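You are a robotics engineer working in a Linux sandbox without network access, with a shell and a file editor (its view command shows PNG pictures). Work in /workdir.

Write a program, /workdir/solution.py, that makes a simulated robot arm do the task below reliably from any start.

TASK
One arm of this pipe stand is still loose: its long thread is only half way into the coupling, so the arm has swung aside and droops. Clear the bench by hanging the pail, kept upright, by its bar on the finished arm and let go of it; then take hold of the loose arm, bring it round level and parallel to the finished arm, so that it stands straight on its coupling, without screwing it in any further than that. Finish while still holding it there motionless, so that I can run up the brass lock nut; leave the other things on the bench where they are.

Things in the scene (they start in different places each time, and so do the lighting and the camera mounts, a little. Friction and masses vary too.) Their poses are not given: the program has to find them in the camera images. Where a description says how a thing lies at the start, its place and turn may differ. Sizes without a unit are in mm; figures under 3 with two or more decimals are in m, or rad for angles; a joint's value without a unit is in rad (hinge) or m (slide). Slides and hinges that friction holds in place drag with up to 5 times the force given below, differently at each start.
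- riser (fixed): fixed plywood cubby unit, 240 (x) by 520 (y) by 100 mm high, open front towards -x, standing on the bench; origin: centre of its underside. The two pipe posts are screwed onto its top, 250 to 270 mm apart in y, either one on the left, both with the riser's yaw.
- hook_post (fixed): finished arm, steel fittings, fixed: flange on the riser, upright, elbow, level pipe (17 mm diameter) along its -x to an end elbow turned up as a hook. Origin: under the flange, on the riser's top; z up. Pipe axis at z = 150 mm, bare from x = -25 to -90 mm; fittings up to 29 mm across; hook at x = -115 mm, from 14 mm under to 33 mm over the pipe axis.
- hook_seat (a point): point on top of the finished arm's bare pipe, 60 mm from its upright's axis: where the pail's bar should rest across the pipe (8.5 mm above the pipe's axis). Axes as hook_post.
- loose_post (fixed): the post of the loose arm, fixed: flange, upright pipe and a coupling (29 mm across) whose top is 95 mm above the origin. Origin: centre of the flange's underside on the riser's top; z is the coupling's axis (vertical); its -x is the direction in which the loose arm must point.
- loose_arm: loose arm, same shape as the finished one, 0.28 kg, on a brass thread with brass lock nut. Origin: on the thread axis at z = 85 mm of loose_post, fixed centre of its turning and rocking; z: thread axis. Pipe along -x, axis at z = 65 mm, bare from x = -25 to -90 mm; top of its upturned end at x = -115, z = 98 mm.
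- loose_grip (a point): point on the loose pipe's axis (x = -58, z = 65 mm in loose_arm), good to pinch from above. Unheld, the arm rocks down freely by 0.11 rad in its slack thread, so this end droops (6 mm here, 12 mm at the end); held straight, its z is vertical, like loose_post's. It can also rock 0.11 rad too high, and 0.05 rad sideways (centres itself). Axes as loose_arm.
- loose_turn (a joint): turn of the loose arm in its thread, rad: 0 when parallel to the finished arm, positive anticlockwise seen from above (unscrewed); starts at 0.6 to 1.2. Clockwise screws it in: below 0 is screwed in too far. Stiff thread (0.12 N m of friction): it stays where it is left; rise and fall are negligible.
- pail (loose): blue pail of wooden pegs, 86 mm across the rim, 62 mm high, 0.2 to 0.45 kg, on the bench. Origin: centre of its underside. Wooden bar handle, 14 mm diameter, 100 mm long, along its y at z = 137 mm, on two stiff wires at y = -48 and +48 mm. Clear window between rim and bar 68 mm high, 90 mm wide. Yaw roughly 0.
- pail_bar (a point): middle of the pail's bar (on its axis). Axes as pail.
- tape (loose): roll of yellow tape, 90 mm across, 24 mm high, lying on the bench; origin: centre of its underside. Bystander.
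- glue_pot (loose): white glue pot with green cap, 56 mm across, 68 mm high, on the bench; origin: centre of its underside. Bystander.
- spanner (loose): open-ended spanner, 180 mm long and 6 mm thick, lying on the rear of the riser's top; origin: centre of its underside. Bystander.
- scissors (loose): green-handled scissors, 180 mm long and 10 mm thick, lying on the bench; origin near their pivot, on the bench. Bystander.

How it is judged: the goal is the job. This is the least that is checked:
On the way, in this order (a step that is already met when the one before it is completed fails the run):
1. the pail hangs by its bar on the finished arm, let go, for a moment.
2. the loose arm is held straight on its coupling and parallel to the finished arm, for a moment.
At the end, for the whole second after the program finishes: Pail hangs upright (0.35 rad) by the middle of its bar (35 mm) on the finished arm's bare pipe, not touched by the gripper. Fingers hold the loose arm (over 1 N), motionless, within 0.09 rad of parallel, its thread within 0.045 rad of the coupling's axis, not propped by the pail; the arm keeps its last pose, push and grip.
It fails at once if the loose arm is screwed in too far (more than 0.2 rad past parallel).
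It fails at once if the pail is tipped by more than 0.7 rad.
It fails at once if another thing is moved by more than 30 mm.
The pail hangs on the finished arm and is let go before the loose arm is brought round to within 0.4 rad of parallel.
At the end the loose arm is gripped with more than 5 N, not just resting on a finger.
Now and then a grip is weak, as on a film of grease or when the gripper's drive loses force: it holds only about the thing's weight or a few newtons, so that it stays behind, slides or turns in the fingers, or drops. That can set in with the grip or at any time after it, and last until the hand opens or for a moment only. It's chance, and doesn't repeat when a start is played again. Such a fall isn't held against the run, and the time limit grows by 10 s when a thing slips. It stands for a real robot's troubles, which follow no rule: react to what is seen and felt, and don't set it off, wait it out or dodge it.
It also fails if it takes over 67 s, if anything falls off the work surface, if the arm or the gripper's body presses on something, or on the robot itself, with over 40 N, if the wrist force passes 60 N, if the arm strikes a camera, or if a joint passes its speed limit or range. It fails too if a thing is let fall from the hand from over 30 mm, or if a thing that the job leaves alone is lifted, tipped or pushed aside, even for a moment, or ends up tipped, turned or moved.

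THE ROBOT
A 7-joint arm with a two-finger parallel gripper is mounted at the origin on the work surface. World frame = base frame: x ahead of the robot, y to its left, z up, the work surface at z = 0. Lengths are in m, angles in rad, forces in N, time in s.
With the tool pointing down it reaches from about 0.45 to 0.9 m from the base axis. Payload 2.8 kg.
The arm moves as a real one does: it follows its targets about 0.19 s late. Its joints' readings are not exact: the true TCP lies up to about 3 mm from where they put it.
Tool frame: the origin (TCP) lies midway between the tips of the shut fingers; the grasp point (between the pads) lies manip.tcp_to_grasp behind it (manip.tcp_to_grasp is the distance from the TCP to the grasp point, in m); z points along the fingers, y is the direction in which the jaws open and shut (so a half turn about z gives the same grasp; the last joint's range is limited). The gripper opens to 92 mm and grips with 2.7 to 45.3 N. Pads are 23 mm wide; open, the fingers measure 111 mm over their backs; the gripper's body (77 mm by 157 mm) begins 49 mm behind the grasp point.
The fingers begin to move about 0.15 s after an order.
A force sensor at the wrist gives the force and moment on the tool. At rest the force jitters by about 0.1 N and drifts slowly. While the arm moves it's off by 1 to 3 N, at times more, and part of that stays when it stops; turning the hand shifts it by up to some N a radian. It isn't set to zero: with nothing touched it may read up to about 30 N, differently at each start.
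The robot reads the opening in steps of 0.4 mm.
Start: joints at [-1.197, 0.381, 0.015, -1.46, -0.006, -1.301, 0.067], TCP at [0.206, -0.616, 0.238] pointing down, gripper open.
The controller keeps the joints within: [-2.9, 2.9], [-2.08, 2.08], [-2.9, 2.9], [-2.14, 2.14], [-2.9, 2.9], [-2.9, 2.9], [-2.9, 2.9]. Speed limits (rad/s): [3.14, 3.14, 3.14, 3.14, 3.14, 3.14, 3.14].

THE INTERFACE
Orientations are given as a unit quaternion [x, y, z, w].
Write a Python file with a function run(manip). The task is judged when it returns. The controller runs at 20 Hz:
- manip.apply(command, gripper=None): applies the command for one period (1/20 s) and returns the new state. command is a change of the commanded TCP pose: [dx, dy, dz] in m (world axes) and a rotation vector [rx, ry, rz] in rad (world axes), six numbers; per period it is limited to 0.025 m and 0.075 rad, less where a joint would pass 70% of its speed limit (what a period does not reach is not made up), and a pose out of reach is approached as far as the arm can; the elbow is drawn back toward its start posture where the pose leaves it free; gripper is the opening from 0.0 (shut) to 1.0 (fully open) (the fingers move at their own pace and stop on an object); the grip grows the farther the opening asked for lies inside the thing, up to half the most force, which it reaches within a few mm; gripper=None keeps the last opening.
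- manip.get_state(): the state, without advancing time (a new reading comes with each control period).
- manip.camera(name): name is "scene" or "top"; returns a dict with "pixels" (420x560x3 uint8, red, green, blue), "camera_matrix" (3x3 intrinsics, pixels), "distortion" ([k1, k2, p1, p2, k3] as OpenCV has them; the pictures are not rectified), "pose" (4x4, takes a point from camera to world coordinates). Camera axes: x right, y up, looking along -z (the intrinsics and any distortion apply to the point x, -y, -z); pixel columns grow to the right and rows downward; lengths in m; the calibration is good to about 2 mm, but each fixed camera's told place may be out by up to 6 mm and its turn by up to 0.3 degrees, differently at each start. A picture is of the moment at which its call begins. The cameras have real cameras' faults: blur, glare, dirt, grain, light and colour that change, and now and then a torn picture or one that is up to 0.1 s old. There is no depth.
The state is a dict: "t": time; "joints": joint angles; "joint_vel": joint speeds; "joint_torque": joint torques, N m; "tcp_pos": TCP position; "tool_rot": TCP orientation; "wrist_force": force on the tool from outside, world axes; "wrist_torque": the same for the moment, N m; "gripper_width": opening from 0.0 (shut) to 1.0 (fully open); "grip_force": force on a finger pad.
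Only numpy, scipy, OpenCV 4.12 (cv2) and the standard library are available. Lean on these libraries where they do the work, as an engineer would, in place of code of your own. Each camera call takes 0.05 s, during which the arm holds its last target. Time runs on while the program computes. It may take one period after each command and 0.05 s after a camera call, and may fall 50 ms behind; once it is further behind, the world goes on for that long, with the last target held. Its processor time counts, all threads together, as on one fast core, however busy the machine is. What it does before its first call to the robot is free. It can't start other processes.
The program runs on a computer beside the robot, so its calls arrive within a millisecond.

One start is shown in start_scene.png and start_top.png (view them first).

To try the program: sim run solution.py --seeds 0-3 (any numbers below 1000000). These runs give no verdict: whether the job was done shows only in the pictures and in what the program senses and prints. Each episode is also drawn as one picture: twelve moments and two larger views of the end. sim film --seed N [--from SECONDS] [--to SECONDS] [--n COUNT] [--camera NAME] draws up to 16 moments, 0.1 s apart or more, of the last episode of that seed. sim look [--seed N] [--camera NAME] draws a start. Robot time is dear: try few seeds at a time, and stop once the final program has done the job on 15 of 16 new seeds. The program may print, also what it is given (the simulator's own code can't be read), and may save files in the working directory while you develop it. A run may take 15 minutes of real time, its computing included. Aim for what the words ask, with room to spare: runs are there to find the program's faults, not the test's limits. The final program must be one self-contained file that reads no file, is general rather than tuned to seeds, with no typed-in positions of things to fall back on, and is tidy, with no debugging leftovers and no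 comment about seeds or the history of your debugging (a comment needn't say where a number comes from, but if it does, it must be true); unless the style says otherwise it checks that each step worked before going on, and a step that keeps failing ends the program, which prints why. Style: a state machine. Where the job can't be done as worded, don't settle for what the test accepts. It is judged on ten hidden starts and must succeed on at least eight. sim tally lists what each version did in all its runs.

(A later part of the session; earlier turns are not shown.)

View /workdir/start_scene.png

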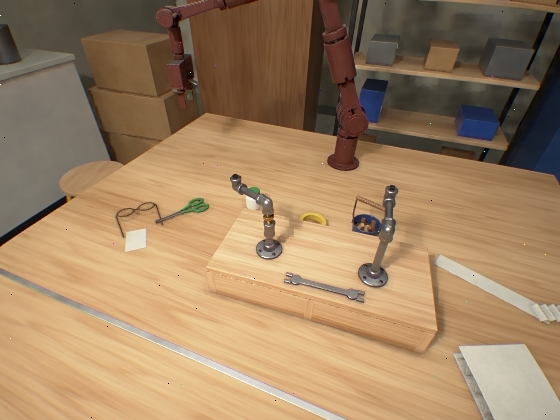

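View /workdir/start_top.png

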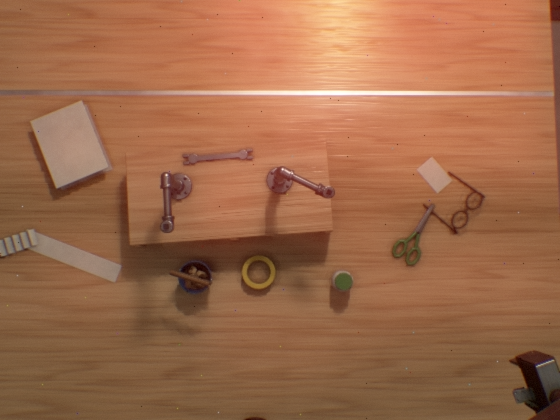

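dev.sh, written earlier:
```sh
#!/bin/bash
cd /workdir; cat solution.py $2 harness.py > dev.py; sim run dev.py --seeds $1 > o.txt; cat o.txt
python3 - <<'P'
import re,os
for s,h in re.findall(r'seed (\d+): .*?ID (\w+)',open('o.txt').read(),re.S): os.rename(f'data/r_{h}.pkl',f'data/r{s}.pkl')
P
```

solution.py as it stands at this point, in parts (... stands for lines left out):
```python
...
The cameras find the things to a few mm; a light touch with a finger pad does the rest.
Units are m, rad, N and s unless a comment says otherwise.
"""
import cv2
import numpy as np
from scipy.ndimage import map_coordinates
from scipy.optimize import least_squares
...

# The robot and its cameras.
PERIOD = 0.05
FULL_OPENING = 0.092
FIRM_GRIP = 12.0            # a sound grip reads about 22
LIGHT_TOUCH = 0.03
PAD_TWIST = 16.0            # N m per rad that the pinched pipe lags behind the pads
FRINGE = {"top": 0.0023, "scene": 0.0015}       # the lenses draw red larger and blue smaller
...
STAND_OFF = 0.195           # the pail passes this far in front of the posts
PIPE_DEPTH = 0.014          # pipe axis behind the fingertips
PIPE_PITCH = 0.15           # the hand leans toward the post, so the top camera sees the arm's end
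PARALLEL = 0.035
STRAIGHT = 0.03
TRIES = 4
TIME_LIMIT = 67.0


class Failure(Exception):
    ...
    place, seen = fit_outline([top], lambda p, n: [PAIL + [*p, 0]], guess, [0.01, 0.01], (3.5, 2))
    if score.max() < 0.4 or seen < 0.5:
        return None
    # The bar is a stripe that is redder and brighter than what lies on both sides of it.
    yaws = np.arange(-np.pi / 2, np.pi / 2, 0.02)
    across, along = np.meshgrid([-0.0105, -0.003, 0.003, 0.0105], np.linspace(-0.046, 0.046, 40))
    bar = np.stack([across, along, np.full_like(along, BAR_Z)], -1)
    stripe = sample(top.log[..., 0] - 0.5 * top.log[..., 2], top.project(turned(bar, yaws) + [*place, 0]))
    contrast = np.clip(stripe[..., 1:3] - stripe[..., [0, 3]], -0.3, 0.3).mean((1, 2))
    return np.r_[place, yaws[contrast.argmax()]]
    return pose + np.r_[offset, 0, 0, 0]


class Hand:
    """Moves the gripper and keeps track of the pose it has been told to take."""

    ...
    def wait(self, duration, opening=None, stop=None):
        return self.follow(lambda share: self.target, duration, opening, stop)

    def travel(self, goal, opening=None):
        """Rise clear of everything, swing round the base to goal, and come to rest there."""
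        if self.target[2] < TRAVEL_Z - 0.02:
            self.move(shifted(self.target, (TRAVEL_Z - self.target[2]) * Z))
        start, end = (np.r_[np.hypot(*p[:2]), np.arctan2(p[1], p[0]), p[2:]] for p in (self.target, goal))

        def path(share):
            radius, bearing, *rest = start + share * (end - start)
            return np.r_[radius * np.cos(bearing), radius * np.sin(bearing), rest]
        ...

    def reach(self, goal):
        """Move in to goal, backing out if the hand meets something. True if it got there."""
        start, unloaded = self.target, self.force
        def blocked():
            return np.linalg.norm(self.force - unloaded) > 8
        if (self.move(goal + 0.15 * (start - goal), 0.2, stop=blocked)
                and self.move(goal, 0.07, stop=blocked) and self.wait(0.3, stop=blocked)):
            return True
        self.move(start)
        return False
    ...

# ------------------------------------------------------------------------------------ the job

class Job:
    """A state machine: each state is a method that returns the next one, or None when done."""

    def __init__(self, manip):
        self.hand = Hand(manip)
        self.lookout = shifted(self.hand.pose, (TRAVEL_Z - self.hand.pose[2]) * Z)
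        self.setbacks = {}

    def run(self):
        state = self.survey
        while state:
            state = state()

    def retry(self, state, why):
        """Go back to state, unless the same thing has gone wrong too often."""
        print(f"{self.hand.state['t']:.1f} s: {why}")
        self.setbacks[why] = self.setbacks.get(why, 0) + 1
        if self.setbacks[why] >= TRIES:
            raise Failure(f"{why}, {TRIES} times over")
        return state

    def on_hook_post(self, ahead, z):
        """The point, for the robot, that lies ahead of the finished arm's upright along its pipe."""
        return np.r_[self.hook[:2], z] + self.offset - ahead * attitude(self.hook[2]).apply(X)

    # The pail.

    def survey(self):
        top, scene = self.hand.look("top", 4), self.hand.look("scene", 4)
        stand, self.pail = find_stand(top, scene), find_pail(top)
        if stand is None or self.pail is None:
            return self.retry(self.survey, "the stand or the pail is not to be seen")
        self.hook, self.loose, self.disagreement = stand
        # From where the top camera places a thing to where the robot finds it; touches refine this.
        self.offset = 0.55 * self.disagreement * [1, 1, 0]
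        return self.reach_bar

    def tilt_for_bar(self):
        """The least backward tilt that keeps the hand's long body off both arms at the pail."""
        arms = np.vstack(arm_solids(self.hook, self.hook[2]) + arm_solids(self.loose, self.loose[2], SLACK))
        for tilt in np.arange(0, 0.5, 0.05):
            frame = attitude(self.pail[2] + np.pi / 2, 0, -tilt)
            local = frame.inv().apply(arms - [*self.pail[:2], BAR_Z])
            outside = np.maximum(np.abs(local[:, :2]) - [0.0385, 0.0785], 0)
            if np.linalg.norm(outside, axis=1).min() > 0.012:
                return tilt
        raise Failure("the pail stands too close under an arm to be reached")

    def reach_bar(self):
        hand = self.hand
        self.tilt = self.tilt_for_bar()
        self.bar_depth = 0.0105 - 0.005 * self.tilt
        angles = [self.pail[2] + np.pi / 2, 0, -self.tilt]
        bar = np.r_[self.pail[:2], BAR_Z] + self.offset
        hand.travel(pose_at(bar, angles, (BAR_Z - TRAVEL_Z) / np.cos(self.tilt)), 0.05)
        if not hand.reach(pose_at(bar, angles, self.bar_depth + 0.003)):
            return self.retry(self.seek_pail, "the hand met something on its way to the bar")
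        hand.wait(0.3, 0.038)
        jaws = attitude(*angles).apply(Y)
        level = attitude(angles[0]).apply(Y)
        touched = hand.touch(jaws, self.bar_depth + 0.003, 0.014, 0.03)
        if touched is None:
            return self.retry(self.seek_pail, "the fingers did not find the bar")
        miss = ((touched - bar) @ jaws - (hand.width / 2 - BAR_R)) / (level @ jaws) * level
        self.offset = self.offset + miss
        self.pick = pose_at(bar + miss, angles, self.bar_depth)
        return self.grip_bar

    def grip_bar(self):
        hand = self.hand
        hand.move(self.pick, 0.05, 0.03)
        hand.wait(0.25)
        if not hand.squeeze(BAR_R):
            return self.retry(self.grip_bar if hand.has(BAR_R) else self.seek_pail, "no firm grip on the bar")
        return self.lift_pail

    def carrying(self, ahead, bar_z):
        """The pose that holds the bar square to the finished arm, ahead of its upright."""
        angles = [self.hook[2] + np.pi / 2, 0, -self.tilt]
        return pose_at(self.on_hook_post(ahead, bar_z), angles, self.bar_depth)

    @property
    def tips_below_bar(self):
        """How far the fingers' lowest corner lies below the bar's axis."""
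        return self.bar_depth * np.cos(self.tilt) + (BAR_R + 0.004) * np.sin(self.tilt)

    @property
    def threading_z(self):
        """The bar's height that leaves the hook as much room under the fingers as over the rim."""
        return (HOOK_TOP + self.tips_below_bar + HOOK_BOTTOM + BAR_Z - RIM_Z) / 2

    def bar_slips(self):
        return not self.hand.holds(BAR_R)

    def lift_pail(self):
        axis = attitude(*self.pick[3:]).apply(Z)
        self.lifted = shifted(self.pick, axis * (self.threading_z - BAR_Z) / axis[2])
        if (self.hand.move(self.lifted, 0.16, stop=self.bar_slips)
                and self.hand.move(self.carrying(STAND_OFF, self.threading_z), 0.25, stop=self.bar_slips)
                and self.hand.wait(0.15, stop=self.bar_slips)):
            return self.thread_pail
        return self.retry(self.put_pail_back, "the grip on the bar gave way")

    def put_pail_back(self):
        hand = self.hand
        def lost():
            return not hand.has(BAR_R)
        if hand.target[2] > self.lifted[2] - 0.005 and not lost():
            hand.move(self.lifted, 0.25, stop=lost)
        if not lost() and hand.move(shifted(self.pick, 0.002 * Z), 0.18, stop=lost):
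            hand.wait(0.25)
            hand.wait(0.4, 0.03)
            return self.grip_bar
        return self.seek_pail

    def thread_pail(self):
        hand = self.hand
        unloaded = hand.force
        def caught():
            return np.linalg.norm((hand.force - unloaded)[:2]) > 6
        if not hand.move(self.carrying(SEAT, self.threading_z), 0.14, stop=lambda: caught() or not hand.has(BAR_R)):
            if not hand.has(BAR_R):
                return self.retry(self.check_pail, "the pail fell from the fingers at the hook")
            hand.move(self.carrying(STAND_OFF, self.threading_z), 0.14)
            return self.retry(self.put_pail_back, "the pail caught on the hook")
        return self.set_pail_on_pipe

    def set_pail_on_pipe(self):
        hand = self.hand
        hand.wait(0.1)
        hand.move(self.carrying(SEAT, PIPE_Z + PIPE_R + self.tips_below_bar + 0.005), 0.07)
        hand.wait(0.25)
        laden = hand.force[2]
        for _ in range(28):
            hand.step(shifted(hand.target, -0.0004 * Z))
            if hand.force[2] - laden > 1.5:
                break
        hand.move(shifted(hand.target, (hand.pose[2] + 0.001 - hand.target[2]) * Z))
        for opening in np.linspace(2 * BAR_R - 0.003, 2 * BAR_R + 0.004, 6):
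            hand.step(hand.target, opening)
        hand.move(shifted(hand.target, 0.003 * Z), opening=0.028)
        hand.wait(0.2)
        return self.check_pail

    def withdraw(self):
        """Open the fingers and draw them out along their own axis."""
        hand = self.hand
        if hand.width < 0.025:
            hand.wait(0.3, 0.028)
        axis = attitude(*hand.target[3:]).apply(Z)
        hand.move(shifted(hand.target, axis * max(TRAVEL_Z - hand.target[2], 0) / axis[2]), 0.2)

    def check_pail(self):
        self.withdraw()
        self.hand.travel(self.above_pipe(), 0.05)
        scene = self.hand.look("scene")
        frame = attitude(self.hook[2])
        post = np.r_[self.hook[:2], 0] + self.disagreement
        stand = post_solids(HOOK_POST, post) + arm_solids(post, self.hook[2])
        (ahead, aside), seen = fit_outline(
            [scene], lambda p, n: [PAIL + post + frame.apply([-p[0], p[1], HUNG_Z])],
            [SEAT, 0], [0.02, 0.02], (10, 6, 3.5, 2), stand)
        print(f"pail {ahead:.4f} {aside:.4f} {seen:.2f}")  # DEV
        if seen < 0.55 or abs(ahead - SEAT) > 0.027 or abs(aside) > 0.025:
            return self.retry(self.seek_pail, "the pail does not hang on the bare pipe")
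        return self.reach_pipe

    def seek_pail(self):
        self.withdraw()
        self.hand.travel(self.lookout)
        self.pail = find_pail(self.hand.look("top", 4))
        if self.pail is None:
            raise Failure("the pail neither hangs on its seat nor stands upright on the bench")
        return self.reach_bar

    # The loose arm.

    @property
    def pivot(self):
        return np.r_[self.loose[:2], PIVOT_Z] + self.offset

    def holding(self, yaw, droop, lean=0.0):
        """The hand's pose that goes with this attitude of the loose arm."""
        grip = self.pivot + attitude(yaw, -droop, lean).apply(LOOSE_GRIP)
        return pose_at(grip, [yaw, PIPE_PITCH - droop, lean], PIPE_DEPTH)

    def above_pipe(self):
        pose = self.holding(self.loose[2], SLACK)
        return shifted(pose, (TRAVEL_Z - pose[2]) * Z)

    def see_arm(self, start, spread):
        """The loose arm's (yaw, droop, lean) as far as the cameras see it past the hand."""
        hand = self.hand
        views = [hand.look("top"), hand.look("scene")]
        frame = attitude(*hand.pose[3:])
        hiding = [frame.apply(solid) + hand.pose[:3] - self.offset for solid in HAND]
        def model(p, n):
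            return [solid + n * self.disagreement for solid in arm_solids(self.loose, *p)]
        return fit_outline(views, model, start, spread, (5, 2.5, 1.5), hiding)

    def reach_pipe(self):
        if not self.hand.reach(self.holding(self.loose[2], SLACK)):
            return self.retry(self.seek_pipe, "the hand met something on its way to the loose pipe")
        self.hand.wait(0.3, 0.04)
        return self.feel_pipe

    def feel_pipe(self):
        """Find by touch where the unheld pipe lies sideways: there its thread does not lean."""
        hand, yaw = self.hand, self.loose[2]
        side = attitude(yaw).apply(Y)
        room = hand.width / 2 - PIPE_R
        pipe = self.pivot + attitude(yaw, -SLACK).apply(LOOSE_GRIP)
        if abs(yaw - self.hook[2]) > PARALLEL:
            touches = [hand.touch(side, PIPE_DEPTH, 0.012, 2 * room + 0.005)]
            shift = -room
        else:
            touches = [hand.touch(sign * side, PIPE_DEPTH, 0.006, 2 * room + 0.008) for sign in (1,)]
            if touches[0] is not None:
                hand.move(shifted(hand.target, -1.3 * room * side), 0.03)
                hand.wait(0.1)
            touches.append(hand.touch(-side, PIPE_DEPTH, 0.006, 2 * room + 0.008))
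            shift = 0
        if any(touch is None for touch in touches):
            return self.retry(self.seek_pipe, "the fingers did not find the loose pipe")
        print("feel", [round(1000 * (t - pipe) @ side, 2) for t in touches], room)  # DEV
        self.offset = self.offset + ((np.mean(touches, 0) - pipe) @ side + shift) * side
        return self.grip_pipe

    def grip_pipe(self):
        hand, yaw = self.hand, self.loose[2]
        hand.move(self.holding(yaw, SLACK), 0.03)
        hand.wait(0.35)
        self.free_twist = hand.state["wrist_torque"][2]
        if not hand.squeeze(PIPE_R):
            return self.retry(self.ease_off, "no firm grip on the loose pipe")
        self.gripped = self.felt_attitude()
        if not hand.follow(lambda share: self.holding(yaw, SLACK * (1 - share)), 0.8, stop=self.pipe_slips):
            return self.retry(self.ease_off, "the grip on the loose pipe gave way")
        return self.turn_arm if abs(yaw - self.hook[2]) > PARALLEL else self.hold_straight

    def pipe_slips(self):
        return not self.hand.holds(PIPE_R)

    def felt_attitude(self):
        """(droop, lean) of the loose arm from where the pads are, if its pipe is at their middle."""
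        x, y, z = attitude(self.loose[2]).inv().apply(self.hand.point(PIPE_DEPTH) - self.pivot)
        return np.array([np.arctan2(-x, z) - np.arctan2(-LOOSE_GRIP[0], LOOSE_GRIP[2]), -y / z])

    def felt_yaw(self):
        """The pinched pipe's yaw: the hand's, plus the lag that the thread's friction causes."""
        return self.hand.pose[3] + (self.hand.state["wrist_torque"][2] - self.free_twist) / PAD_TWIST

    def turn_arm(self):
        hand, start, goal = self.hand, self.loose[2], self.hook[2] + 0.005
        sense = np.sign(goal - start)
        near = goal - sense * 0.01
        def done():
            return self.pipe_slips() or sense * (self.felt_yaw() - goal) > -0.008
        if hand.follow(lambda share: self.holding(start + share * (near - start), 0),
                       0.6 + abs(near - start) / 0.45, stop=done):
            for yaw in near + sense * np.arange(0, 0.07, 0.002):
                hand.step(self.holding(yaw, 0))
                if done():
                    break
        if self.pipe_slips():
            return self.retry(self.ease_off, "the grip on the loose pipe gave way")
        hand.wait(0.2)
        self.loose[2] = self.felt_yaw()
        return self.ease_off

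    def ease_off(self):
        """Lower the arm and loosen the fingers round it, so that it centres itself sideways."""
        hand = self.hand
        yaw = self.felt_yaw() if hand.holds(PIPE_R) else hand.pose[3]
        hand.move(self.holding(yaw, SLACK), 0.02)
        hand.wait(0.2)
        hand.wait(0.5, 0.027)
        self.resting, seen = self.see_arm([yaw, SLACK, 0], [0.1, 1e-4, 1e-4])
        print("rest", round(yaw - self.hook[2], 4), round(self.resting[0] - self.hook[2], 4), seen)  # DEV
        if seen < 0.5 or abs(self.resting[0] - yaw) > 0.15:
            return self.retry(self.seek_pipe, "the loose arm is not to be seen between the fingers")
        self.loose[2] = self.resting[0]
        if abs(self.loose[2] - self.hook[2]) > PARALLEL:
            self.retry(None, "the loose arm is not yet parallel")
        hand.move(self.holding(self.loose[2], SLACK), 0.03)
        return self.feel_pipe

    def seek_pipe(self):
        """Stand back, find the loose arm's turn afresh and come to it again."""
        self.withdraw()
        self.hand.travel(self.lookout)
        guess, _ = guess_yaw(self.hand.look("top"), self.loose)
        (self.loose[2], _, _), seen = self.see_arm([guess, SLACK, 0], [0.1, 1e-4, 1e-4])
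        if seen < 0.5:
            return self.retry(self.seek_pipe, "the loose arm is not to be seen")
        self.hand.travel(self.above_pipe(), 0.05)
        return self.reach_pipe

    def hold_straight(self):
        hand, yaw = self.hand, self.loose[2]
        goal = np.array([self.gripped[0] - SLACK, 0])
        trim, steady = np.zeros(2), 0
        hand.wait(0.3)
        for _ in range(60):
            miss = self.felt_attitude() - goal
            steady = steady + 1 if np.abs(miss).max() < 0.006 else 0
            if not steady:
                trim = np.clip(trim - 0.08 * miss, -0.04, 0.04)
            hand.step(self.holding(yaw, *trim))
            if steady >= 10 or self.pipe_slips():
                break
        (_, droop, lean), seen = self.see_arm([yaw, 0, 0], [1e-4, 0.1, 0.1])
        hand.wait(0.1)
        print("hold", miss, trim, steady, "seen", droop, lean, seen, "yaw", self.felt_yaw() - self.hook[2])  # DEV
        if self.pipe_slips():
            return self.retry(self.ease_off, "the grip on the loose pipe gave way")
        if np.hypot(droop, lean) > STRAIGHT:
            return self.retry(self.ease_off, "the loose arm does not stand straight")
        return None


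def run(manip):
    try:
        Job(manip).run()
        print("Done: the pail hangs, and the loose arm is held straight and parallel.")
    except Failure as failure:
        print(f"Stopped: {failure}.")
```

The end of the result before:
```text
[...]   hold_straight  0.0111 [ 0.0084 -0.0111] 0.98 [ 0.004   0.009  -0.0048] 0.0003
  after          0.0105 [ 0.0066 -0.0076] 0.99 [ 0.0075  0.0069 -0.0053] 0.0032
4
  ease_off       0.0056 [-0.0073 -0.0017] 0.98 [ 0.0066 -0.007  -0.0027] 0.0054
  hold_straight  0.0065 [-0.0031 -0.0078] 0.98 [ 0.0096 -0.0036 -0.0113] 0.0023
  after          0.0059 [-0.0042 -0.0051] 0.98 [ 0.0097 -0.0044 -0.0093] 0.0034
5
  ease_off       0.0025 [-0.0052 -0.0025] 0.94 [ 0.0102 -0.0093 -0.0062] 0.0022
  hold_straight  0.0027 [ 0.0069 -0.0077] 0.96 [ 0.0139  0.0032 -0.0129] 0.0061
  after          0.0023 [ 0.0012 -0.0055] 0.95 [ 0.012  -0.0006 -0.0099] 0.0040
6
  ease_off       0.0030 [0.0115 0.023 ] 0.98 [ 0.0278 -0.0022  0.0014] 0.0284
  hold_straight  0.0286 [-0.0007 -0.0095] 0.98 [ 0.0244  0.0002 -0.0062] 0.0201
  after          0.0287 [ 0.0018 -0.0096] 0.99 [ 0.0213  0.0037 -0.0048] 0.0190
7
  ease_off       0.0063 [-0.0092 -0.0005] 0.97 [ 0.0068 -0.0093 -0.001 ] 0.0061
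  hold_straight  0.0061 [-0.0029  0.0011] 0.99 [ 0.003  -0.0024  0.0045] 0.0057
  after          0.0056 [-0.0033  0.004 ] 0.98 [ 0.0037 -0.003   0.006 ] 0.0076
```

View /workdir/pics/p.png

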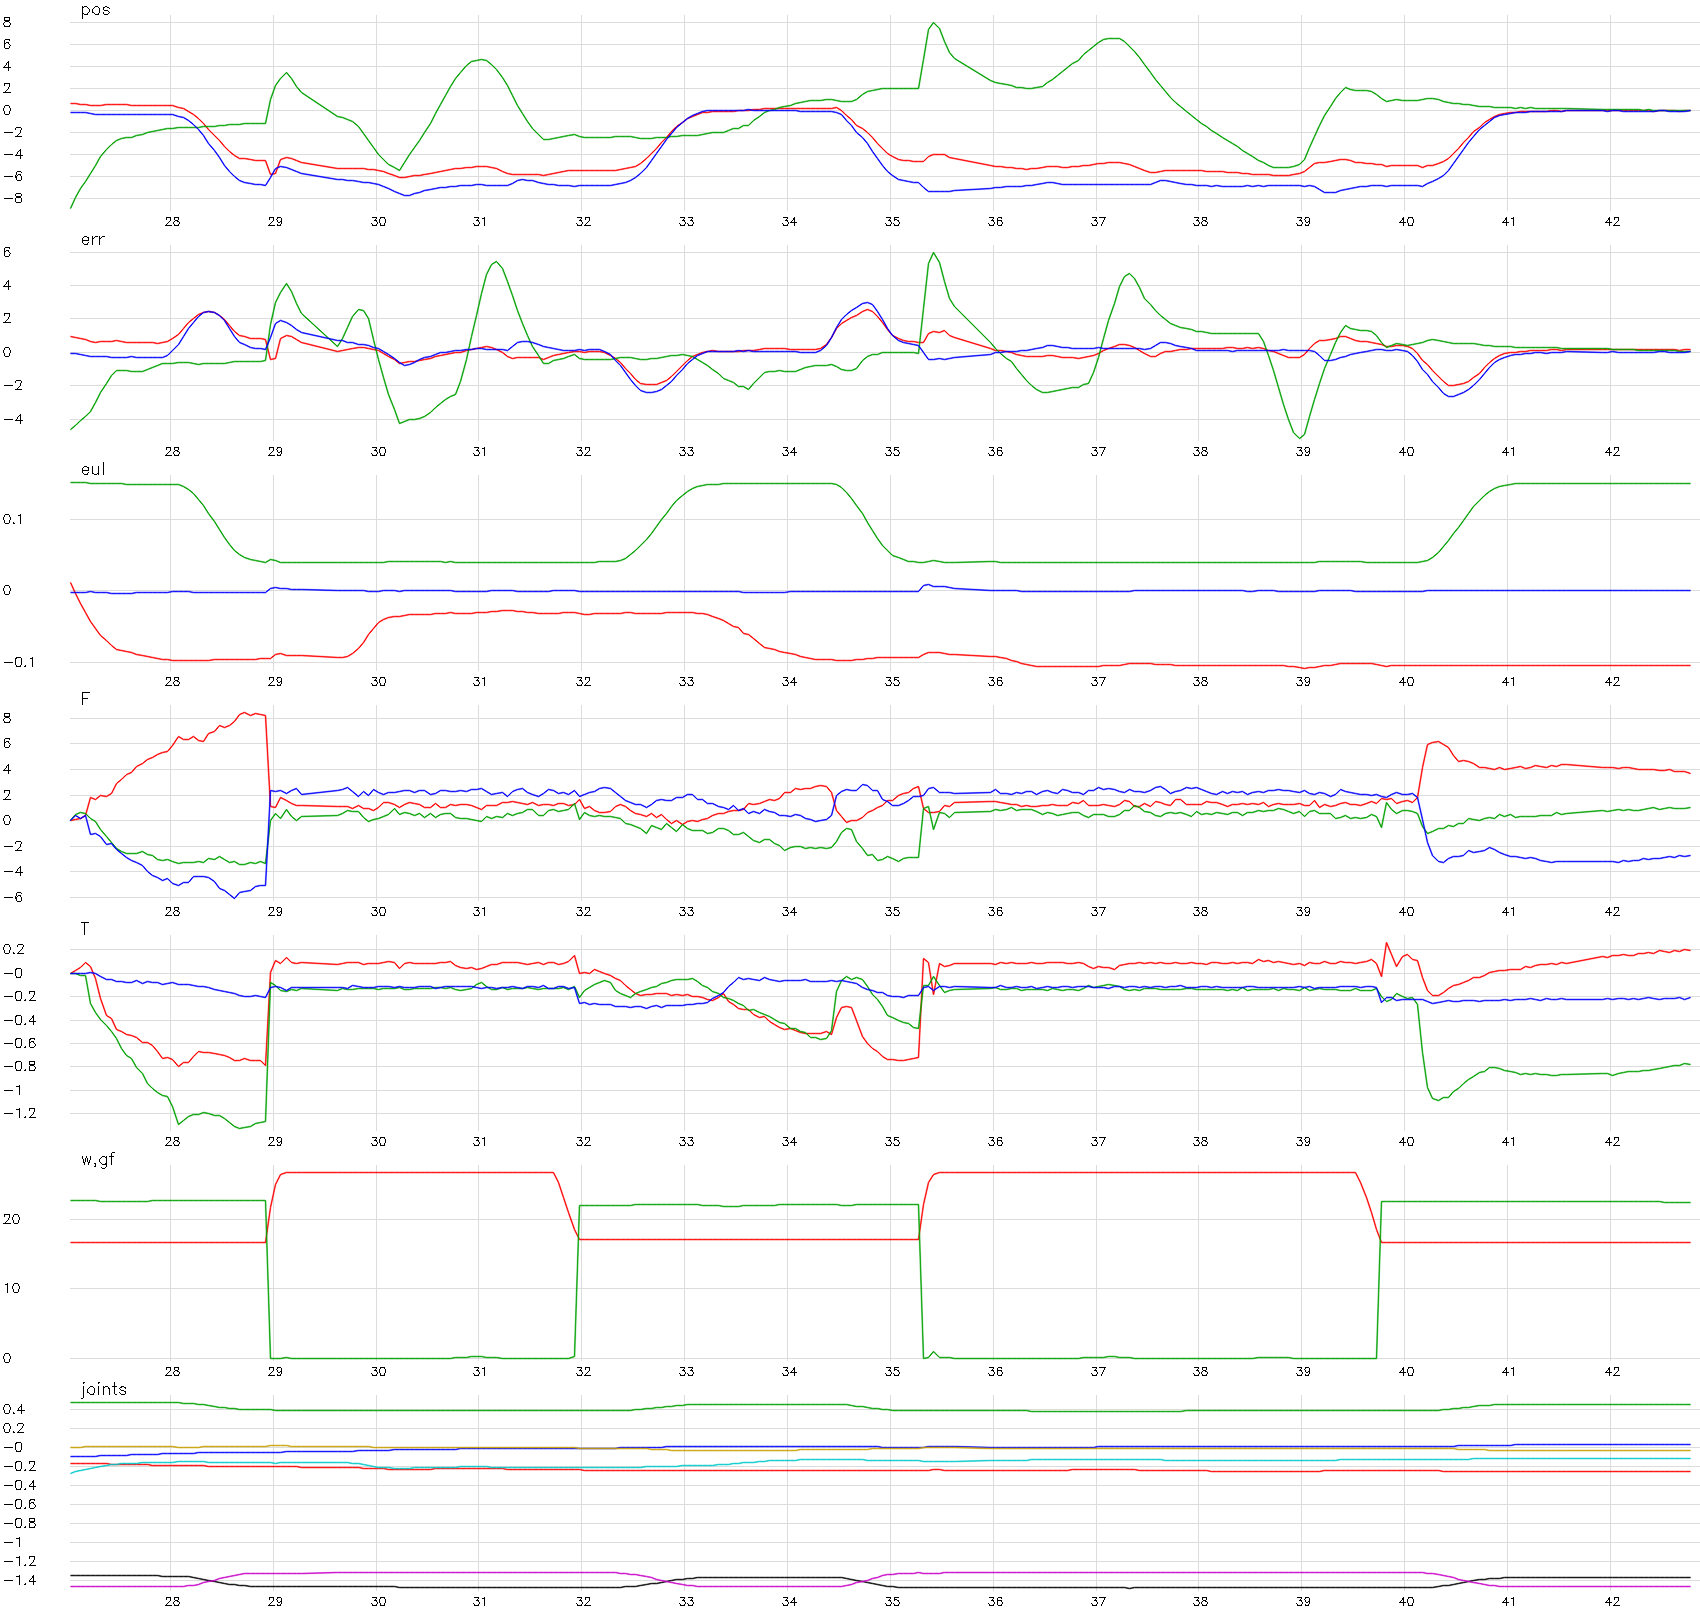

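```bash
cd /workdir; python3 - <<'E'
s=open('solution.py').read()
def rep(a,b):
    global s
    assert s.count(a)==1,a
    s=s.replace(a,b)
rep("FIRM_GRIP = 12.0 ","FIRM_GRIP = 19.0 ")
rep("TIME_LIMIT = 67.0\n","")
rep('''PARALLEL = 0.035
STRAIGHT = 0.03
''','''PAD_SAG = 0.005             # the arm hangs this much below the pads' lead, rad
PARALLEL = 0.035            # the most turn that counts as parallel
STRAIGHT = 0.028            # the most tilt that counts as straight
''')
rep("    yaws = np.arange(-np.pi / 2, np.pi / 2, 0.02)\n","    # Of the two yaws half a turn apart, take the one that keeps the last joint in its range.\n    yaws = np.arctan2(place[1], place[0]) + np.arange(1.2 - np.pi, 1.2, 0.02)\n")
rep("    # The bar is a stripe that is redder and brighter than what lies on both sides of it.\n","")
rep("    stripe = sample(","    # The bar is a stripe that is redder and brighter than what lies on both sides of it.\n    stripe = sample(")
rep('''        start, unloaded = self.target, self.force
        def blocked():
            return np.linalg.norm(self.force - unloaded) > 8
''','''        start, unloaded = self.target, self.force

        def blocked():
            return np.linalg.norm(self.force - unloaded) > 8

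''')
rep('''    def travel(self, goal, opening=None):
        """Rise clear of everything, swing round the base to goal, and come to rest there."""
        if self.target[2] < TRAVEL_Z - 0.02:
            self.move(shifted(self.target, (TRAVEL_Z - self.target[2]) * Z))
''','''    def travel(self, goal, opening=None):
        """Let go, draw the fingers clear, swing round the base to goal and come to rest there."""
        if self.width < 0.025:
            self.wait(0.3, 0.028)
        if self.target[2] < TRAVEL_Z - 0.01:
            self.move(drawn_back(self.target), 0.2)
''')
rep('''class Hand:''','''def drawn_back(pose, z=TRAVEL_Z):
    """The pose moved back along the fingers' axis until their tips are at height z."""
    axis = attitude(*pose[3:]).apply(Z)
    return shifted(pose, axis * (z - pose[2]) / axis[2])


class Hand:''')
a=s.index("class Job:")
s=s[:a]+'''class Job:
    """A state machine: each state is a method that returns the next one, or None when done."""

    def __init__(self, manip):
        self.hand = Hand(manip)
        self.lookout = np.r_[self.hand.pose[:2], TRAVEL_Z, 0.8, 0, 0]   # out of the cameras' way
        self.setbacks = Counter()

    def run(self):
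        state = self.survey
        while state:
            state = state()

    def retry(self, state, why):
        """Go back to state, unless the same thing has gone wrong too often."""
        print(f"{self.hand.state['t']:.1f} s: {why}")
        self.setbacks[why] += 1
        if self.setbacks[why] >= TRIES:
            raise Failure(f"{why}, {TRIES} times over")
        return state

    # States: the pail.

    def survey(self):
        top, scene = self.hand.look("top", 4), self.hand.look("scene", 4)
        stand, self.pail = find_stand(top, scene), find_pail(top)
        if stand is None or self.pail is None:
            return self.retry(self.survey, "the stand or the pail is not to be seen")
        self.hook, self.loose, self.disagreement = stand
        # From where the top camera places a thing to where the robot finds it; touches refine this.
        self.offset = 0.55 * self.disagreement * [1, 1, 0]
        return self.reach_bar

    def reach_bar(self):
        """Put the fingers round the bar and find it by touch, so that shutting won't tip the pail."""
        hand = self.hand
        self.tilt, self.bar_aside = self.tilt_for_bar(), 0.0
        angles = [self.pail[2] + np.pi / 2, 0, -self.tilt]
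        bar = np.r_[self.pail[:2], BAR_Z] + self.offset
        depth = self.bar_depth + 0.003
        hand.travel(drawn_back(pose_at(bar, angles)), 0.05)
        if not hand.reach(pose_at(bar, angles, depth)):
            return self.retry(self.seek_pail, "the hand met something on its way to the bar")
        hand.wait(0.3, 0.038)
        jaws, level = attitude(*angles).apply(Y), attitude(angles[0]).apply(Y)
        touched = hand.touch(jaws, depth, 0.014, 0.03)
        if touched is None:
            return self.retry(self.seek_pail, "the fingers did not find the bar")
        miss = ((touched - bar) @ jaws - (hand.width / 2 - BAR_R)) / (level @ jaws) * level
        self.offset = self.offset + miss
        self.pick = pose_at(bar + miss, angles, self.bar_depth)
        self.lifted = drawn_back(self.pick, self.pick[2] + self.threading_z - BAR_Z)
        return self.grip_bar

    def grip_bar(self):
        hand = self.hand
        hand.move(self.pick, 0.05, 0.03)
        hand.wait(0.25)
        if hand.squeeze(BAR_R):
            return self.carry_pail
        return self.retry(self.grip_bar if hand.has(BAR_R) else self.seek_pail, "no firm grip on the bar")

    def carry_pail(self):
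        hand = self.hand

        def slips():
            return not hand.holds(BAR_R)

        if (hand.move(self.lifted, 0.17, stop=slips)
                and hand.move(self.carrying(STAND_OFF, self.threading_z), 0.25, stop=slips)
                and hand.wait(0.15, stop=slips)):
            return self.thread_pail
        return self.retry(self.put_pail_back, "the grip on the bar gave way")

    def put_pail_back(self):
        hand = self.hand

        def lost():
            return not hand.has(BAR_R)

        if hand.target[2] > self.lifted[2] - 0.002 and not lost():
            hand.move(self.lifted, 0.25, stop=lost)
        if not lost() and hand.move(shifted(self.pick, 0.002 * Z), 0.18, stop=lost):
            hand.wait(0.25)
            hand.wait(0.3, 0.03)
            return self.grip_bar
        stayed_behind = hand.pose[2] < self.pick[2] + 0.03
        return self.reach_bar if stayed_behind else self.seek_pail

    def thread_pail(self):
        """Pass the pail's window over the hook."""
        hand = self.hand
        unloaded = hand.force

        def trouble():
            return np.linalg.norm((hand.force - unloaded)[:2]) > 4.5 or not hand.has(BAR_R)

        if hand.move(self.carrying(SEAT, self.threading_z), 0.14, stop=trouble):
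            return self.set_pail_on_pipe
        if not hand.has(BAR_R):
            return self.retry(self.seek_pail, "the pail fell from the fingers at the hook")
        hand.move(self.carrying(STAND_OFF, self.threading_z), 0.14)
        return self.retry(self.put_pail_back, "the pail caught on the hook")

    def set_pail_on_pipe(self):
        hand = self.hand
        hand.wait(0.1)
        hand.move(self.carrying(SEAT, PIPE_Z + PIPE_R + self.tips_below_bar + 0.005), 0.07)
        hand.wait(0.25)
        laden = hand.force[2]
        for _ in range(36):
            hand.step(shifted(hand.target, -0.0004 * Z))
            if hand.force[2] - laden > 1.5 or not hand.has(BAR_R):
                break
        else:
            raise Failure("the pipe is not felt under the bar")
        hand.move(shifted(hand.target, (hand.pose[2] + 0.001 - hand.target[2]) * Z))
        for opening in np.linspace(2 * BAR_R - 0.003, 2 * BAR_R + 0.004, 6):
            hand.step(hand.target, opening)
        hand.move(shifted(hand.target, 0.003 * Z), opening=0.028)
        hand.wait(0.2)
        return self.check_pail

    def check_pail(self):
        self.hand.travel(drawn_back(self.holding(self.loose[2], SLACK)), 0.05)
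        if self.seated(self.see_hung_pail(["scene"])):
            return self.reach_pipe
        return self.retry(self.seek_pail, "the pail is not seen to hang on its seat")

    def seek_pail(self):
        """Stand back and see where the pail has got to."""
        self.hand.travel(self.lookout)
        self.hung = self.see_hung_pail(["top", "scene"])
        if self.hung is not None:
            return self.reach_pipe if self.seated(self.hung) else self.reseat_pail
        self.pail = find_pail(self.hand.look("top", 4))
        if self.pail is None or (self.hook - self.pail)[:2] @ attitude(self.hook[2]).apply(X)[:2] < 0.15:
            raise Failure("the pail neither hangs on the arm nor stands upright in front of the riser")
        return self.reach_bar

    def reseat_pail(self):
        """Take a pail that hangs off its seat by one end of its bar, clear of pipe and hook."""
        hand = self.hand
        ahead, aside = self.hung
        self.tilt, self.bar_aside = 0.0, np.copysign(0.031, aside) - aside
        grasp = shifted(self.carrying(ahead, HUNG_Z + BAR_Z), attitude(self.hook[2]).apply(aside * Y))
        hand.travel(drawn_back(grasp), 0.05)
        if not (hand.reach(grasp) and hand.squeeze(BAR_R)):
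            return self.retry(self.seek_pail, "no firm grip on the hanging pail's bar")
        hand.move(shifted(grasp, 0.011 * Z), 0.04)
        return self.set_pail_on_pipe

    # States: the loose arm.

    def reach_pipe(self):
        hand = self.hand
        grasp = self.holding(self.loose[2], SLACK)
        if np.abs(hand.target - drawn_back(grasp)).max() > 0.01:
            hand.travel(drawn_back(grasp), 0.05)
        if hand.reach(grasp):
            return self.feel_pipe
        return self.retry(self.seek_pipe, "the hand met something on its way to the loose pipe")

    def feel_pipe(self):
        """Find by touch where the unheld pipe lies sideways: there its thread does not lean."""
        hand, yaw = self.hand, self.loose[2]
        side = attitude(yaw).apply(Y)
        hand.wait(0.35, 0.029 if self.parallel else 0.04)
        room = hand.width / 2 - PIPE_R
        speed, senses = (0.006, (1, -1)) if self.parallel else (0.012, (1,))
        places = []
        for sense in senses:
            if places:
                hand.move(shifted(hand.target, 1.3 * room * sense * side), 0.03)
            touched = hand.touch(sense * side, PIPE_DEPTH, speed, 2 * room + 0.008)
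            if touched is None:
                return self.retry(self.seek_pipe, "the fingers did not find the loose pipe")
            places.append((touched - self.pivot) @ side - sense * room)
        print("feel", np.array(places) * 1000)  # DEV
        self.offset = self.offset + np.mean(places) * side
        return self.grip_pipe

    def grip_pipe(self):
        """Pinch the drooping pipe and raise it through the slack until it is level."""
        hand, yaw = self.hand, self.loose[2]
        hand.move(self.holding(yaw, SLACK), 0.03)
        hand.wait(0.35)
        self.free_twist = hand.state["wrist_torque"][2]
        if not hand.squeeze(PIPE_R):
            return self.retry(self.ease_off, "no firm grip on the loose pipe")
        self.felt_level = self.felt_tilt()[0] - SLACK - PAD_SAG
        if not hand.follow(lambda share: self.holding(yaw, SLACK - share * (SLACK + PAD_SAG)), 0.8,
                           stop=self.pipe_slips):
            return self.retry(self.ease_off, "the grip on the loose pipe gave way")
        return self.hold_straight if self.parallel else self.turn_arm

    def turn_arm(self):
        hand, start, goal = self.hand, self.loose[2], self.hook[2] + 0.005
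        sense = np.sign(goal - start)
        near = goal - sense * 0.01

        def done():
            return self.pipe_slips() or sense * (self.felt_yaw() - goal) > -0.008

        if hand.follow(lambda share: self.holding(start + share * (near - start), -PAD_SAG),
                       0.6 + abs(near - start) / 0.45, stop=done):
            for yaw in near + sense * np.arange(0, 0.07, 0.002):
                hand.step(self.holding(yaw, -PAD_SAG))
                if done():
                    break
        hand.wait(0.3)
        if self.pipe_slips():
            return self.retry(self.ease_off, "the grip on the loose pipe gave way")
        return self.ease_off

    def ease_off(self):
        """Lower the arm and open the fingers round it: it centres itself, and its turn can be seen."""
        hand = self.hand
        yaw = self.felt_yaw() if hand.has(PIPE_R) else hand.pose[3]
        hand.move(self.holding(yaw, SLACK), 0.02)
        hand.wait(0.2)
        hand.wait(0.6, 0.045)
        seen = self.see_arm([[yaw + lag, SLACK, 0] for lag in np.arange(-0.05, 0.11, 0.05)], [0.1, 1e-4, 1e-4])
        if seen is None:
            return self.retry(self.seek_pipe, "the loose arm is not to be seen between the fingers")
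        print("rest", round(yaw - self.hook[2], 4), round(seen[0] - self.hook[2], 4))  # DEV
        self.loose[2] = seen[0]
        hand.move(self.holding(self.loose[2], SLACK), 0.03)
        return self.feel_pipe if self.parallel else self.retry(self.feel_pipe, "the arm is not yet parallel")

    def seek_pipe(self):
        """Stand back and find the loose arm's turn afresh."""
        self.hand.travel(self.lookout)
        guess, _ = guess_yaw(self.hand.look("top"), self.loose)
        seen = self.see_arm([[guess + lag, SLACK, 0] for lag in (-0.05, 0, 0.05)], [0.1, 1e-4, 1e-4])
        if seen is None:
            return self.retry(self.seek_pipe, "the loose arm is not to be seen")
        self.loose[2] = seen[0]
        return self.reach_pipe

    def hold_straight(self):
        """Trim the hand until the arm is straight and still, then confirm that with the cameras."""
        hand, yaw = self.hand, self.loose[2]
        trim, steady = np.zeros(2), 0
        hand.wait(0.3)
        for _ in range(60):
            miss = self.felt_tilt() - [self.felt_level, 0]
            steady = steady + 1 if np.abs(miss).max() < 0.006 else 0
            if not steady:
                trim = np.clip(trim - 0.08 * miss, -0.04, 0.04)
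            hand.step(self.holding(yaw, trim[0] - PAD_SAG, trim[1]))
            if steady >= 12 or self.pipe_slips():
                break
        seen = self.see_arm([[yaw, droop, 0] for droop in (0, SLACK / 2, SLACK)], [0.01, 0.1, 0.1])
        hand.step(hand.target)
        print("hold", miss, trim, steady, "seen", seen if seen is None else seen - [self.hook[2], 0, 0], "yaw", self.felt_yaw() - self.hook[2])  # DEV
        if self.pipe_slips():
            return self.retry(self.ease_off, "the grip on the loose pipe gave way")
        if seen is None or np.hypot(*seen[1:]) > STRAIGHT or abs(seen[0] - self.hook[2]) > 1.5 * PARALLEL:
            return self.retry(self.ease_off, "the loose arm is not seen to stand straight and parallel")
        return None

    # What the states know about the pail.

    def tilt_for_bar(self):
        """The least backward tilt that keeps the hand's long body off both arms at the pail."""
        arms = np.vstack(arm_solids(self.hook, self.hook[2]) + arm_solids(self.loose, self.loose[2], SLACK))
        for tilt in np.arange(0, 0.5, 0.05):
            frame = attitude(self.pail[2] + np.pi / 2, 0, -tilt)
            local = frame.inv().apply(arms - [*self.pail[:2], BAR_Z])
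            outside = np.maximum(np.abs(local[:, :2]) - BODY_HALF_SIZE, 0)
            if np.linalg.norm(outside, axis=1).min() > 0.012:
                return tilt
        raise Failure("the pail stands too close under an arm to be reached")

    @property
    def bar_depth(self):
        """How far behind the fingertips the bar's axis is held."""
        return 0.0105 - 0.005 * self.tilt

    @property
    def tips_below_bar(self):
        """How far the fingers' lowest corner lies below the bar's axis."""
        return self.bar_depth * np.cos(self.tilt) + (BAR_R + 0.004) * np.sin(self.tilt)

    @property
    def threading_z(self):
        """The bar's height that leaves the hook as much room under the fingers as over the rim."""
        return (HOOK_TOP + self.tips_below_bar + HOOK_BOTTOM + BAR_Z - RIM_Z) / 2

    def carrying(self, ahead, bar_z):
        """The pose that holds the bar square across the finished arm's line, ahead of its upright."""
        bar = np.r_[self.hook[:2], 0] + self.offset + attitude(self.hook[2]).apply([-ahead, self.bar_aside, bar_z])
        return pose_at(bar, [self.hook[2] + np.pi / 2, 0, -self.tilt], self.bar_depth)

    def see_hung_pail(self, cameras):
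        """How far ahead of the finished arm's upright, and aside of its pipe, the pail hangs; or None."""
        frame, places = attitude(self.hook[2]), []
        for name in cameras:
            post = np.r_[self.hook[:2], 0] + self.disagreement * (name == "scene")
            stand = post_solids(HOOK_POST, post) + arm_solids(post, self.hook[2])
            view = self.hand.look(name)
            fits = [fit_outline([view], lambda p, n: [PAIL + post + frame.apply([-p[0], p[1], HUNG_Z])],
                                [ahead, 0], [0.02, 0.02], (8, 3.5, 2), stand) for ahead in (SEAT, SEAT + 0.03)]
            place, seen = max(fits, key=lambda fit: fit[1])
            print("pail", name, place, round(seen, 2))  # DEV
            if seen < 0.55:
                return None
            places.append(place)
        return places[0] if np.ptp(places, axis=0).max() < 0.015 else None

    @staticmethod
    def seated(place):
        return place is not None and np.abs(place - [SEAT, 0]).max() < 0.02

    # What the states know about the loose arm.

    @property
    def pivot(self):
        return np.r_[self.loose[:2], PIVOT_Z] + self.offset

    @property
    def parallel(self):
        return abs(self.loose[2] - self.hook[2]) < PARALLEL

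    def holding(self, yaw, droop, lean=0.0):
        """The hand's pose that goes with this attitude of the loose arm."""
        grip = self.pivot + attitude(yaw, -droop, lean).apply(LOOSE_GRIP)
        return pose_at(grip, [yaw, PIPE_PITCH - droop, lean], PIPE_DEPTH)

    def pipe_slips(self):
        return not self.hand.holds(PIPE_R)

    def felt_tilt(self):
        """(droop, lean) of the loose arm, going by where the pads are."""
        x, y, z = attitude(self.loose[2]).inv().apply(self.hand.point(PIPE_DEPTH) - self.pivot)
        return np.array([np.arctan2(-x, z) - np.arctan2(-LOOSE_GRIP[0], LOOSE_GRIP[2]), -y / z])

    def felt_yaw(self):
        """The pinched pipe's yaw: the hand's, plus the lag that the thread's friction causes."""
        return self.hand.pose[3] + (self.hand.state["wrist_torque"][2] - self.free_twist) / PAD_TWIST

    def see_arm(self, guesses, spread):
        """The loose arm's (yaw, droop, lean) from what the cameras see of it past the hand, or None."""
        hand = self.hand
        views = [hand.look("top"), hand.look("scene")]
        hiding = [attitude(*hand.pose[3:]).apply(solid) + hand.pose[:3] - self.offset for solid in HAND]

        def model(p, n):
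            return [solid + n * self.disagreement for solid in arm_solids(self.loose, *p)]

        fits = [fit_outline(views, model, guess, spread, (2, 1.5, 1.5), hiding) for guess in guesses]
        angles, seen = max(fits, key=lambda fit: fit[1])
        print("arm", [(np.round(a - [self.hook[2], 0, 0], 3).tolist(), round(float(q), 2)) for a, q in fits])  # DEV
        return angles if seen > 0.6 else None


def run(manip):
    try:
        Job(manip).run()
        print("Done: the pail hangs, and the loose arm is held straight and parallel.")
    except Failure as failure:
        print(f"Stopped: {failure}.")
'''
rep("import cv2\n","from collections import Counter\n\nimport cv2\n")
rep("FULL_OPENING = 0.092\n","FULL_OPENING = 0.092\nBODY_HALF_SIZE = np.array([0.077, 0.157]) / 2\n")
open('solution.py','w').write(s)
E
./dev.sh 8-13
```

```text
seed 8: ran (41.82 s, 0.42 s of it while the program computed)
  peaks (forces smoothed over 0.04 s; joint_speed as a share of its limit): {'wrist_N': 7.15, 'joint_speed': 0.47}
  printed:
    pail scene [0.0594 0.0004] 0.95
    feel [0.4526]
    arm [([-0.004, 0.11, -0.0], 0.86), ([-0.002, 0.11, -0.0], 0.88), ([-0.001, 0.11, -0.0], 0.91), ([0.13, 0.11, -0.0], 0.43)]
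    rest 0.0054 -0.0007
    feel [1.0645 1.193 ]
    arm [([-0.007, -0.001, -0.012], 0.92), ([0.003, 0.001, -0.013], 0.88), ([0.008, 0.003, -0.014], 0.83)]
    hold [-0.0037 -0.0031] [0.0028 0.0233] 12 seen [-0.0073 -0.0005 -0.0116] yaw 0.011294727331372503
    DONE
    survey@0.0 reach_bar@0.0 grip_bar@9.8 carry_pail@11.2 thread_pail@14.0 set_pail_on_pipe@15.2 check_pail@18.1 reach_pipe@20.2 feel_pipe@21.9 grip_pipe@23.3 turn_arm@25.7 ease_off@29.3 feel_pipe@31.5 grip_pipe@34.7 hold_straight@37.0
    tilt 0.0 offset [-0.0048  0.001   0.    ] dis [ 0.0017  0.0021 -0.0039]
    ID 2effb4
seed 9: ran (39.47 s, 0.42 s of it while the program computed)
  peaks (forces smoothed over 0.04 s; joint_speed as a share of its limit): {'wrist_N': 8.4, 'joint_speed': 0.5}
  printed:
    pail scene [ 0.0583 -0.0006] 0.95
    feel [-3.544]
    arm [([-0.009, 0.11, 0.0], 1.0), ([-0.009, 0.11, 0.0], 1.0), ([-0.005, 0.11, 0.0], 0.97), ([0.049, 0.11, -0.0], 0.57)]
    rest 0.005 -0.0089
    feel [-1.8729 -1.5932]
    arm [([-0.004, -0.006, 0.0], 1.0), ([-0.004, -0.007, 0.0], 1.0), ([-0.007, -0.001, -0.0], 0.9)]
    hold [-0.0028 -0.0029] [0.0004 0.0022] 12 seen [-0.0042 -0.0065  0.0002] yaw 0.00013369763188911254
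    DONE
    survey@0.0 reach_bar@0.0 grip_bar@9.4 carry_pail@10.8 thread_pail@13.6 set_pail_on_pipe@14.8 check_pail@17.8 reach_pipe@19.9 feel_pipe@21.5 grip_pipe@22.7 turn_arm@25.2 ease_off@28.3 feel_pipe@30.4 grip_pipe@33.3 hold_straight@35.5
    tilt 0.0 offset [-0.0083 -0.0037  0.    ] dis [-0.0126 -0.0003 -0.0021]
    ID 5427da
seed 10: ran (38.33 s, 0.43 s of it while the program computed)
  peaks (forces smoothed over 0.04 s; joint_speed as a share of its limit): {'wrist_N': 11.29, 'joint_speed': 0.22}
  printed:
    pail scene [0.0564 0.0013] 0.92
    feel [-2.01]
    arm [([0.024, 0.11, 0.0], 0.88), ([0.028, 0.11, 0.0], 0.98), ([0.028, 0.11, 0.0], 0.98), ([0.036, 0.11, 0.0], 0.85)]
    rest 0.0033 0.0277
    feel [-2.3608 -1.4231]
    arm [([0.024, -0.001, -0.003], 0.97), ([0.024, -0.001, -0.003], 0.97), ([0.025, -0.001, -0.003], 0.98)]
    hold [ 0.0012 -0.0029] [-0.0015  0.0022] 12 seen [ 0.0251 -0.0008 -0.0027] yaw 0.028972271463559247
    DONE
    survey@0.0 reach_bar@0.0 grip_bar@8.7 carry_pail@10.1 thread_pail@12.3 set_pail_on_pipe@13.5 check_pail@16.4 reach_pipe@18.8 feel_pipe@20.4 grip_pipe@21.8 turn_arm@24.2 ease_off@27.2 feel_pipe@29.4 grip_pipe@32.2 hold_straight@34.4
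    tilt 0.0 offset [ 0.0003 -0.0009  0.    ] dis [ 0.0003  0.0039 -0.001 ]
    ID 39b0e0
seed 11: ran (40.58 s, 0.42 s of it while the program computed)
  peaks (forces smoothed over 0.04 s; joint_speed as a share of its limit): {'wrist_N': 8.36, 'joint_speed': 0.44}
  printed:
    pail scene [0.0545 0.0003] 0.91
    feel [-0.1783]
    arm [([0.006, 0.11, -0.0], 0.94), ([0.007, 0.11, -0.0], 0.93), ([0.007, 0.11, -0.0], 0.93), ([0.007, 0.11, -0.0], 0.94)]
    rest 0.0059 0.0057
    feel [0.021 0.418]
    arm [([0.012, -0.009, -0.012], 0.89), ([0.014, -0.01, -0.012], 0.89), ([0.008, 0.007, -0.01], 0.75)]
    hold [-0.0029 -0.0035] [0.0051 0.0173] 12 seen [ 0.0136 -0.0105 -0.0118] yaw 0.012868472332019001
    DONE
    survey@0.0 reach_bar@0.0 grip_bar@9.1 carry_pail@10.5 thread_pail@12.9 set_pail_on_pipe@14.1 check_pail@17.1 reach_pipe@19.2 feel_pipe@20.8 grip_pipe@22.3 turn_arm@24.8 ease_off@28.2 feel_pipe@30.4 grip_pipe@33.6 hold_straight@35.9
    tilt 0.0 offset [ 0.0055 -0.0009  0.    ] dis [ 0.003  -0.0032 -0.0014]
    ID eba89b
seed 12: ran (41.62 s, 0.37 s of it while the program computed)
  peaks (forces smoothed over 0.04 s; joint_speed as a share of its limit): {'wrist_N': 10.55, 'joint_speed': 0.29}
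  printed:
    pail scene [ 0.0609 -0.0003] 0.93
    feel [-3.5718]
    arm [([-0.02, 0.11, 0.0], 0.94), ([-0.02, 0.11, 0.0], 0.94), ([0.013, 0.11, -0.0], 0.73), ([0.037, 0.11, -0.0], 0.6)]
    rest 0.0056 -0.0195
    feel [0.5964 0.8516]
    arm [([-0.03, 0.01, 0.012], 0.96), ([-0.029, 0.01, 0.011], 0.96), ([-0.03, 0.012, 0.012], 0.95)]
    hold [ 0.0004 -0.002 ] [-0.0017  0.0313] 12 seen [-0.0301  0.0102  0.0117] yaw -0.004905834277141377
    DONE
    survey@0.0 reach_bar@0.0 grip_bar@9.8 carry_pail@11.2 thread_pail@13.9 set_pail_on_pipe@15.1 check_pail@18.1 reach_pipe@20.5 feel_pipe@22.1 grip_pipe@23.2 turn_arm@25.6 ease_off@29.5 feel_pipe@31.7 grip_pipe@34.5 hold_straight@36.8
    tilt 0.0 offset [-0.0047 -0.0042  0.    ] dis [-0.0016 -0.0018 -0.0057]
    ID e643cb
seed 13: ran (38.67 s, 0.42 s of it while the program computed)
  peaks (forces smoothed over 0.04 s; joint_speed as a share of its limit): {'wrist_N': 11.33, 'joint_speed': 0.25}
  printed:
    pail scene [ 0.0572 -0.0001] 0.9
    feel [-1.8629]
    arm [([-0.038, 0.11, 0.0], 0.78), ([0.007, 0.11, -0.0], 0.98), ([0.008, 0.11, -0.0], 0.97), ([0.053, 0.11, -0.0], 0.66)]
    rest 0.0024 0.0065
    feel [-0.9414 -0.3692]
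    arm [([0.001, 0.01, -0.006], 0.99), ([0.001, 0.011, -0.006], 0.99), ([0.001, 0.011, -0.006], 0.99)]
    hold [ 0.0005 -0.0012] [-0.0014  0.0029] 12 seen [ 0.0012  0.0112 -0.0059] yaw 0.010568612244729075
    DONE
    survey@0.0 reach_bar@0.0 grip_bar@9.3 carry_pail@10.7 thread_pail@12.5 set_pail_on_pipe@13.7 check_pail@16.7 reach_pipe@19.1 feel_pipe@20.7 grip_pipe@22.1 turn_arm@24.5 ease_off@27.2 feel_pipe@29.4 grip_pipe@32.5 hold_straight@34.7
    tilt 0.0 offset [-0.0053 -0.0033  0.    ] dis [-0.0105 -0.0021 -0.0029]
    ID e622af
seed 8 drawn, picture: /workdir/pics/film_30_8.png
seed 9 drawn, picture: /workdir/pics/film_30_9.png
seed 10 drawn, picture: /workdir/pics/film_30_10.png
seed 11 drawn, picture: /workdir/pics/film_30_11.png
seed 12 drawn, picture: /workdir/pics/film_30_12.png
seed 13 drawn, picture: /workdir/pics/film_30_13.png
6 run
```

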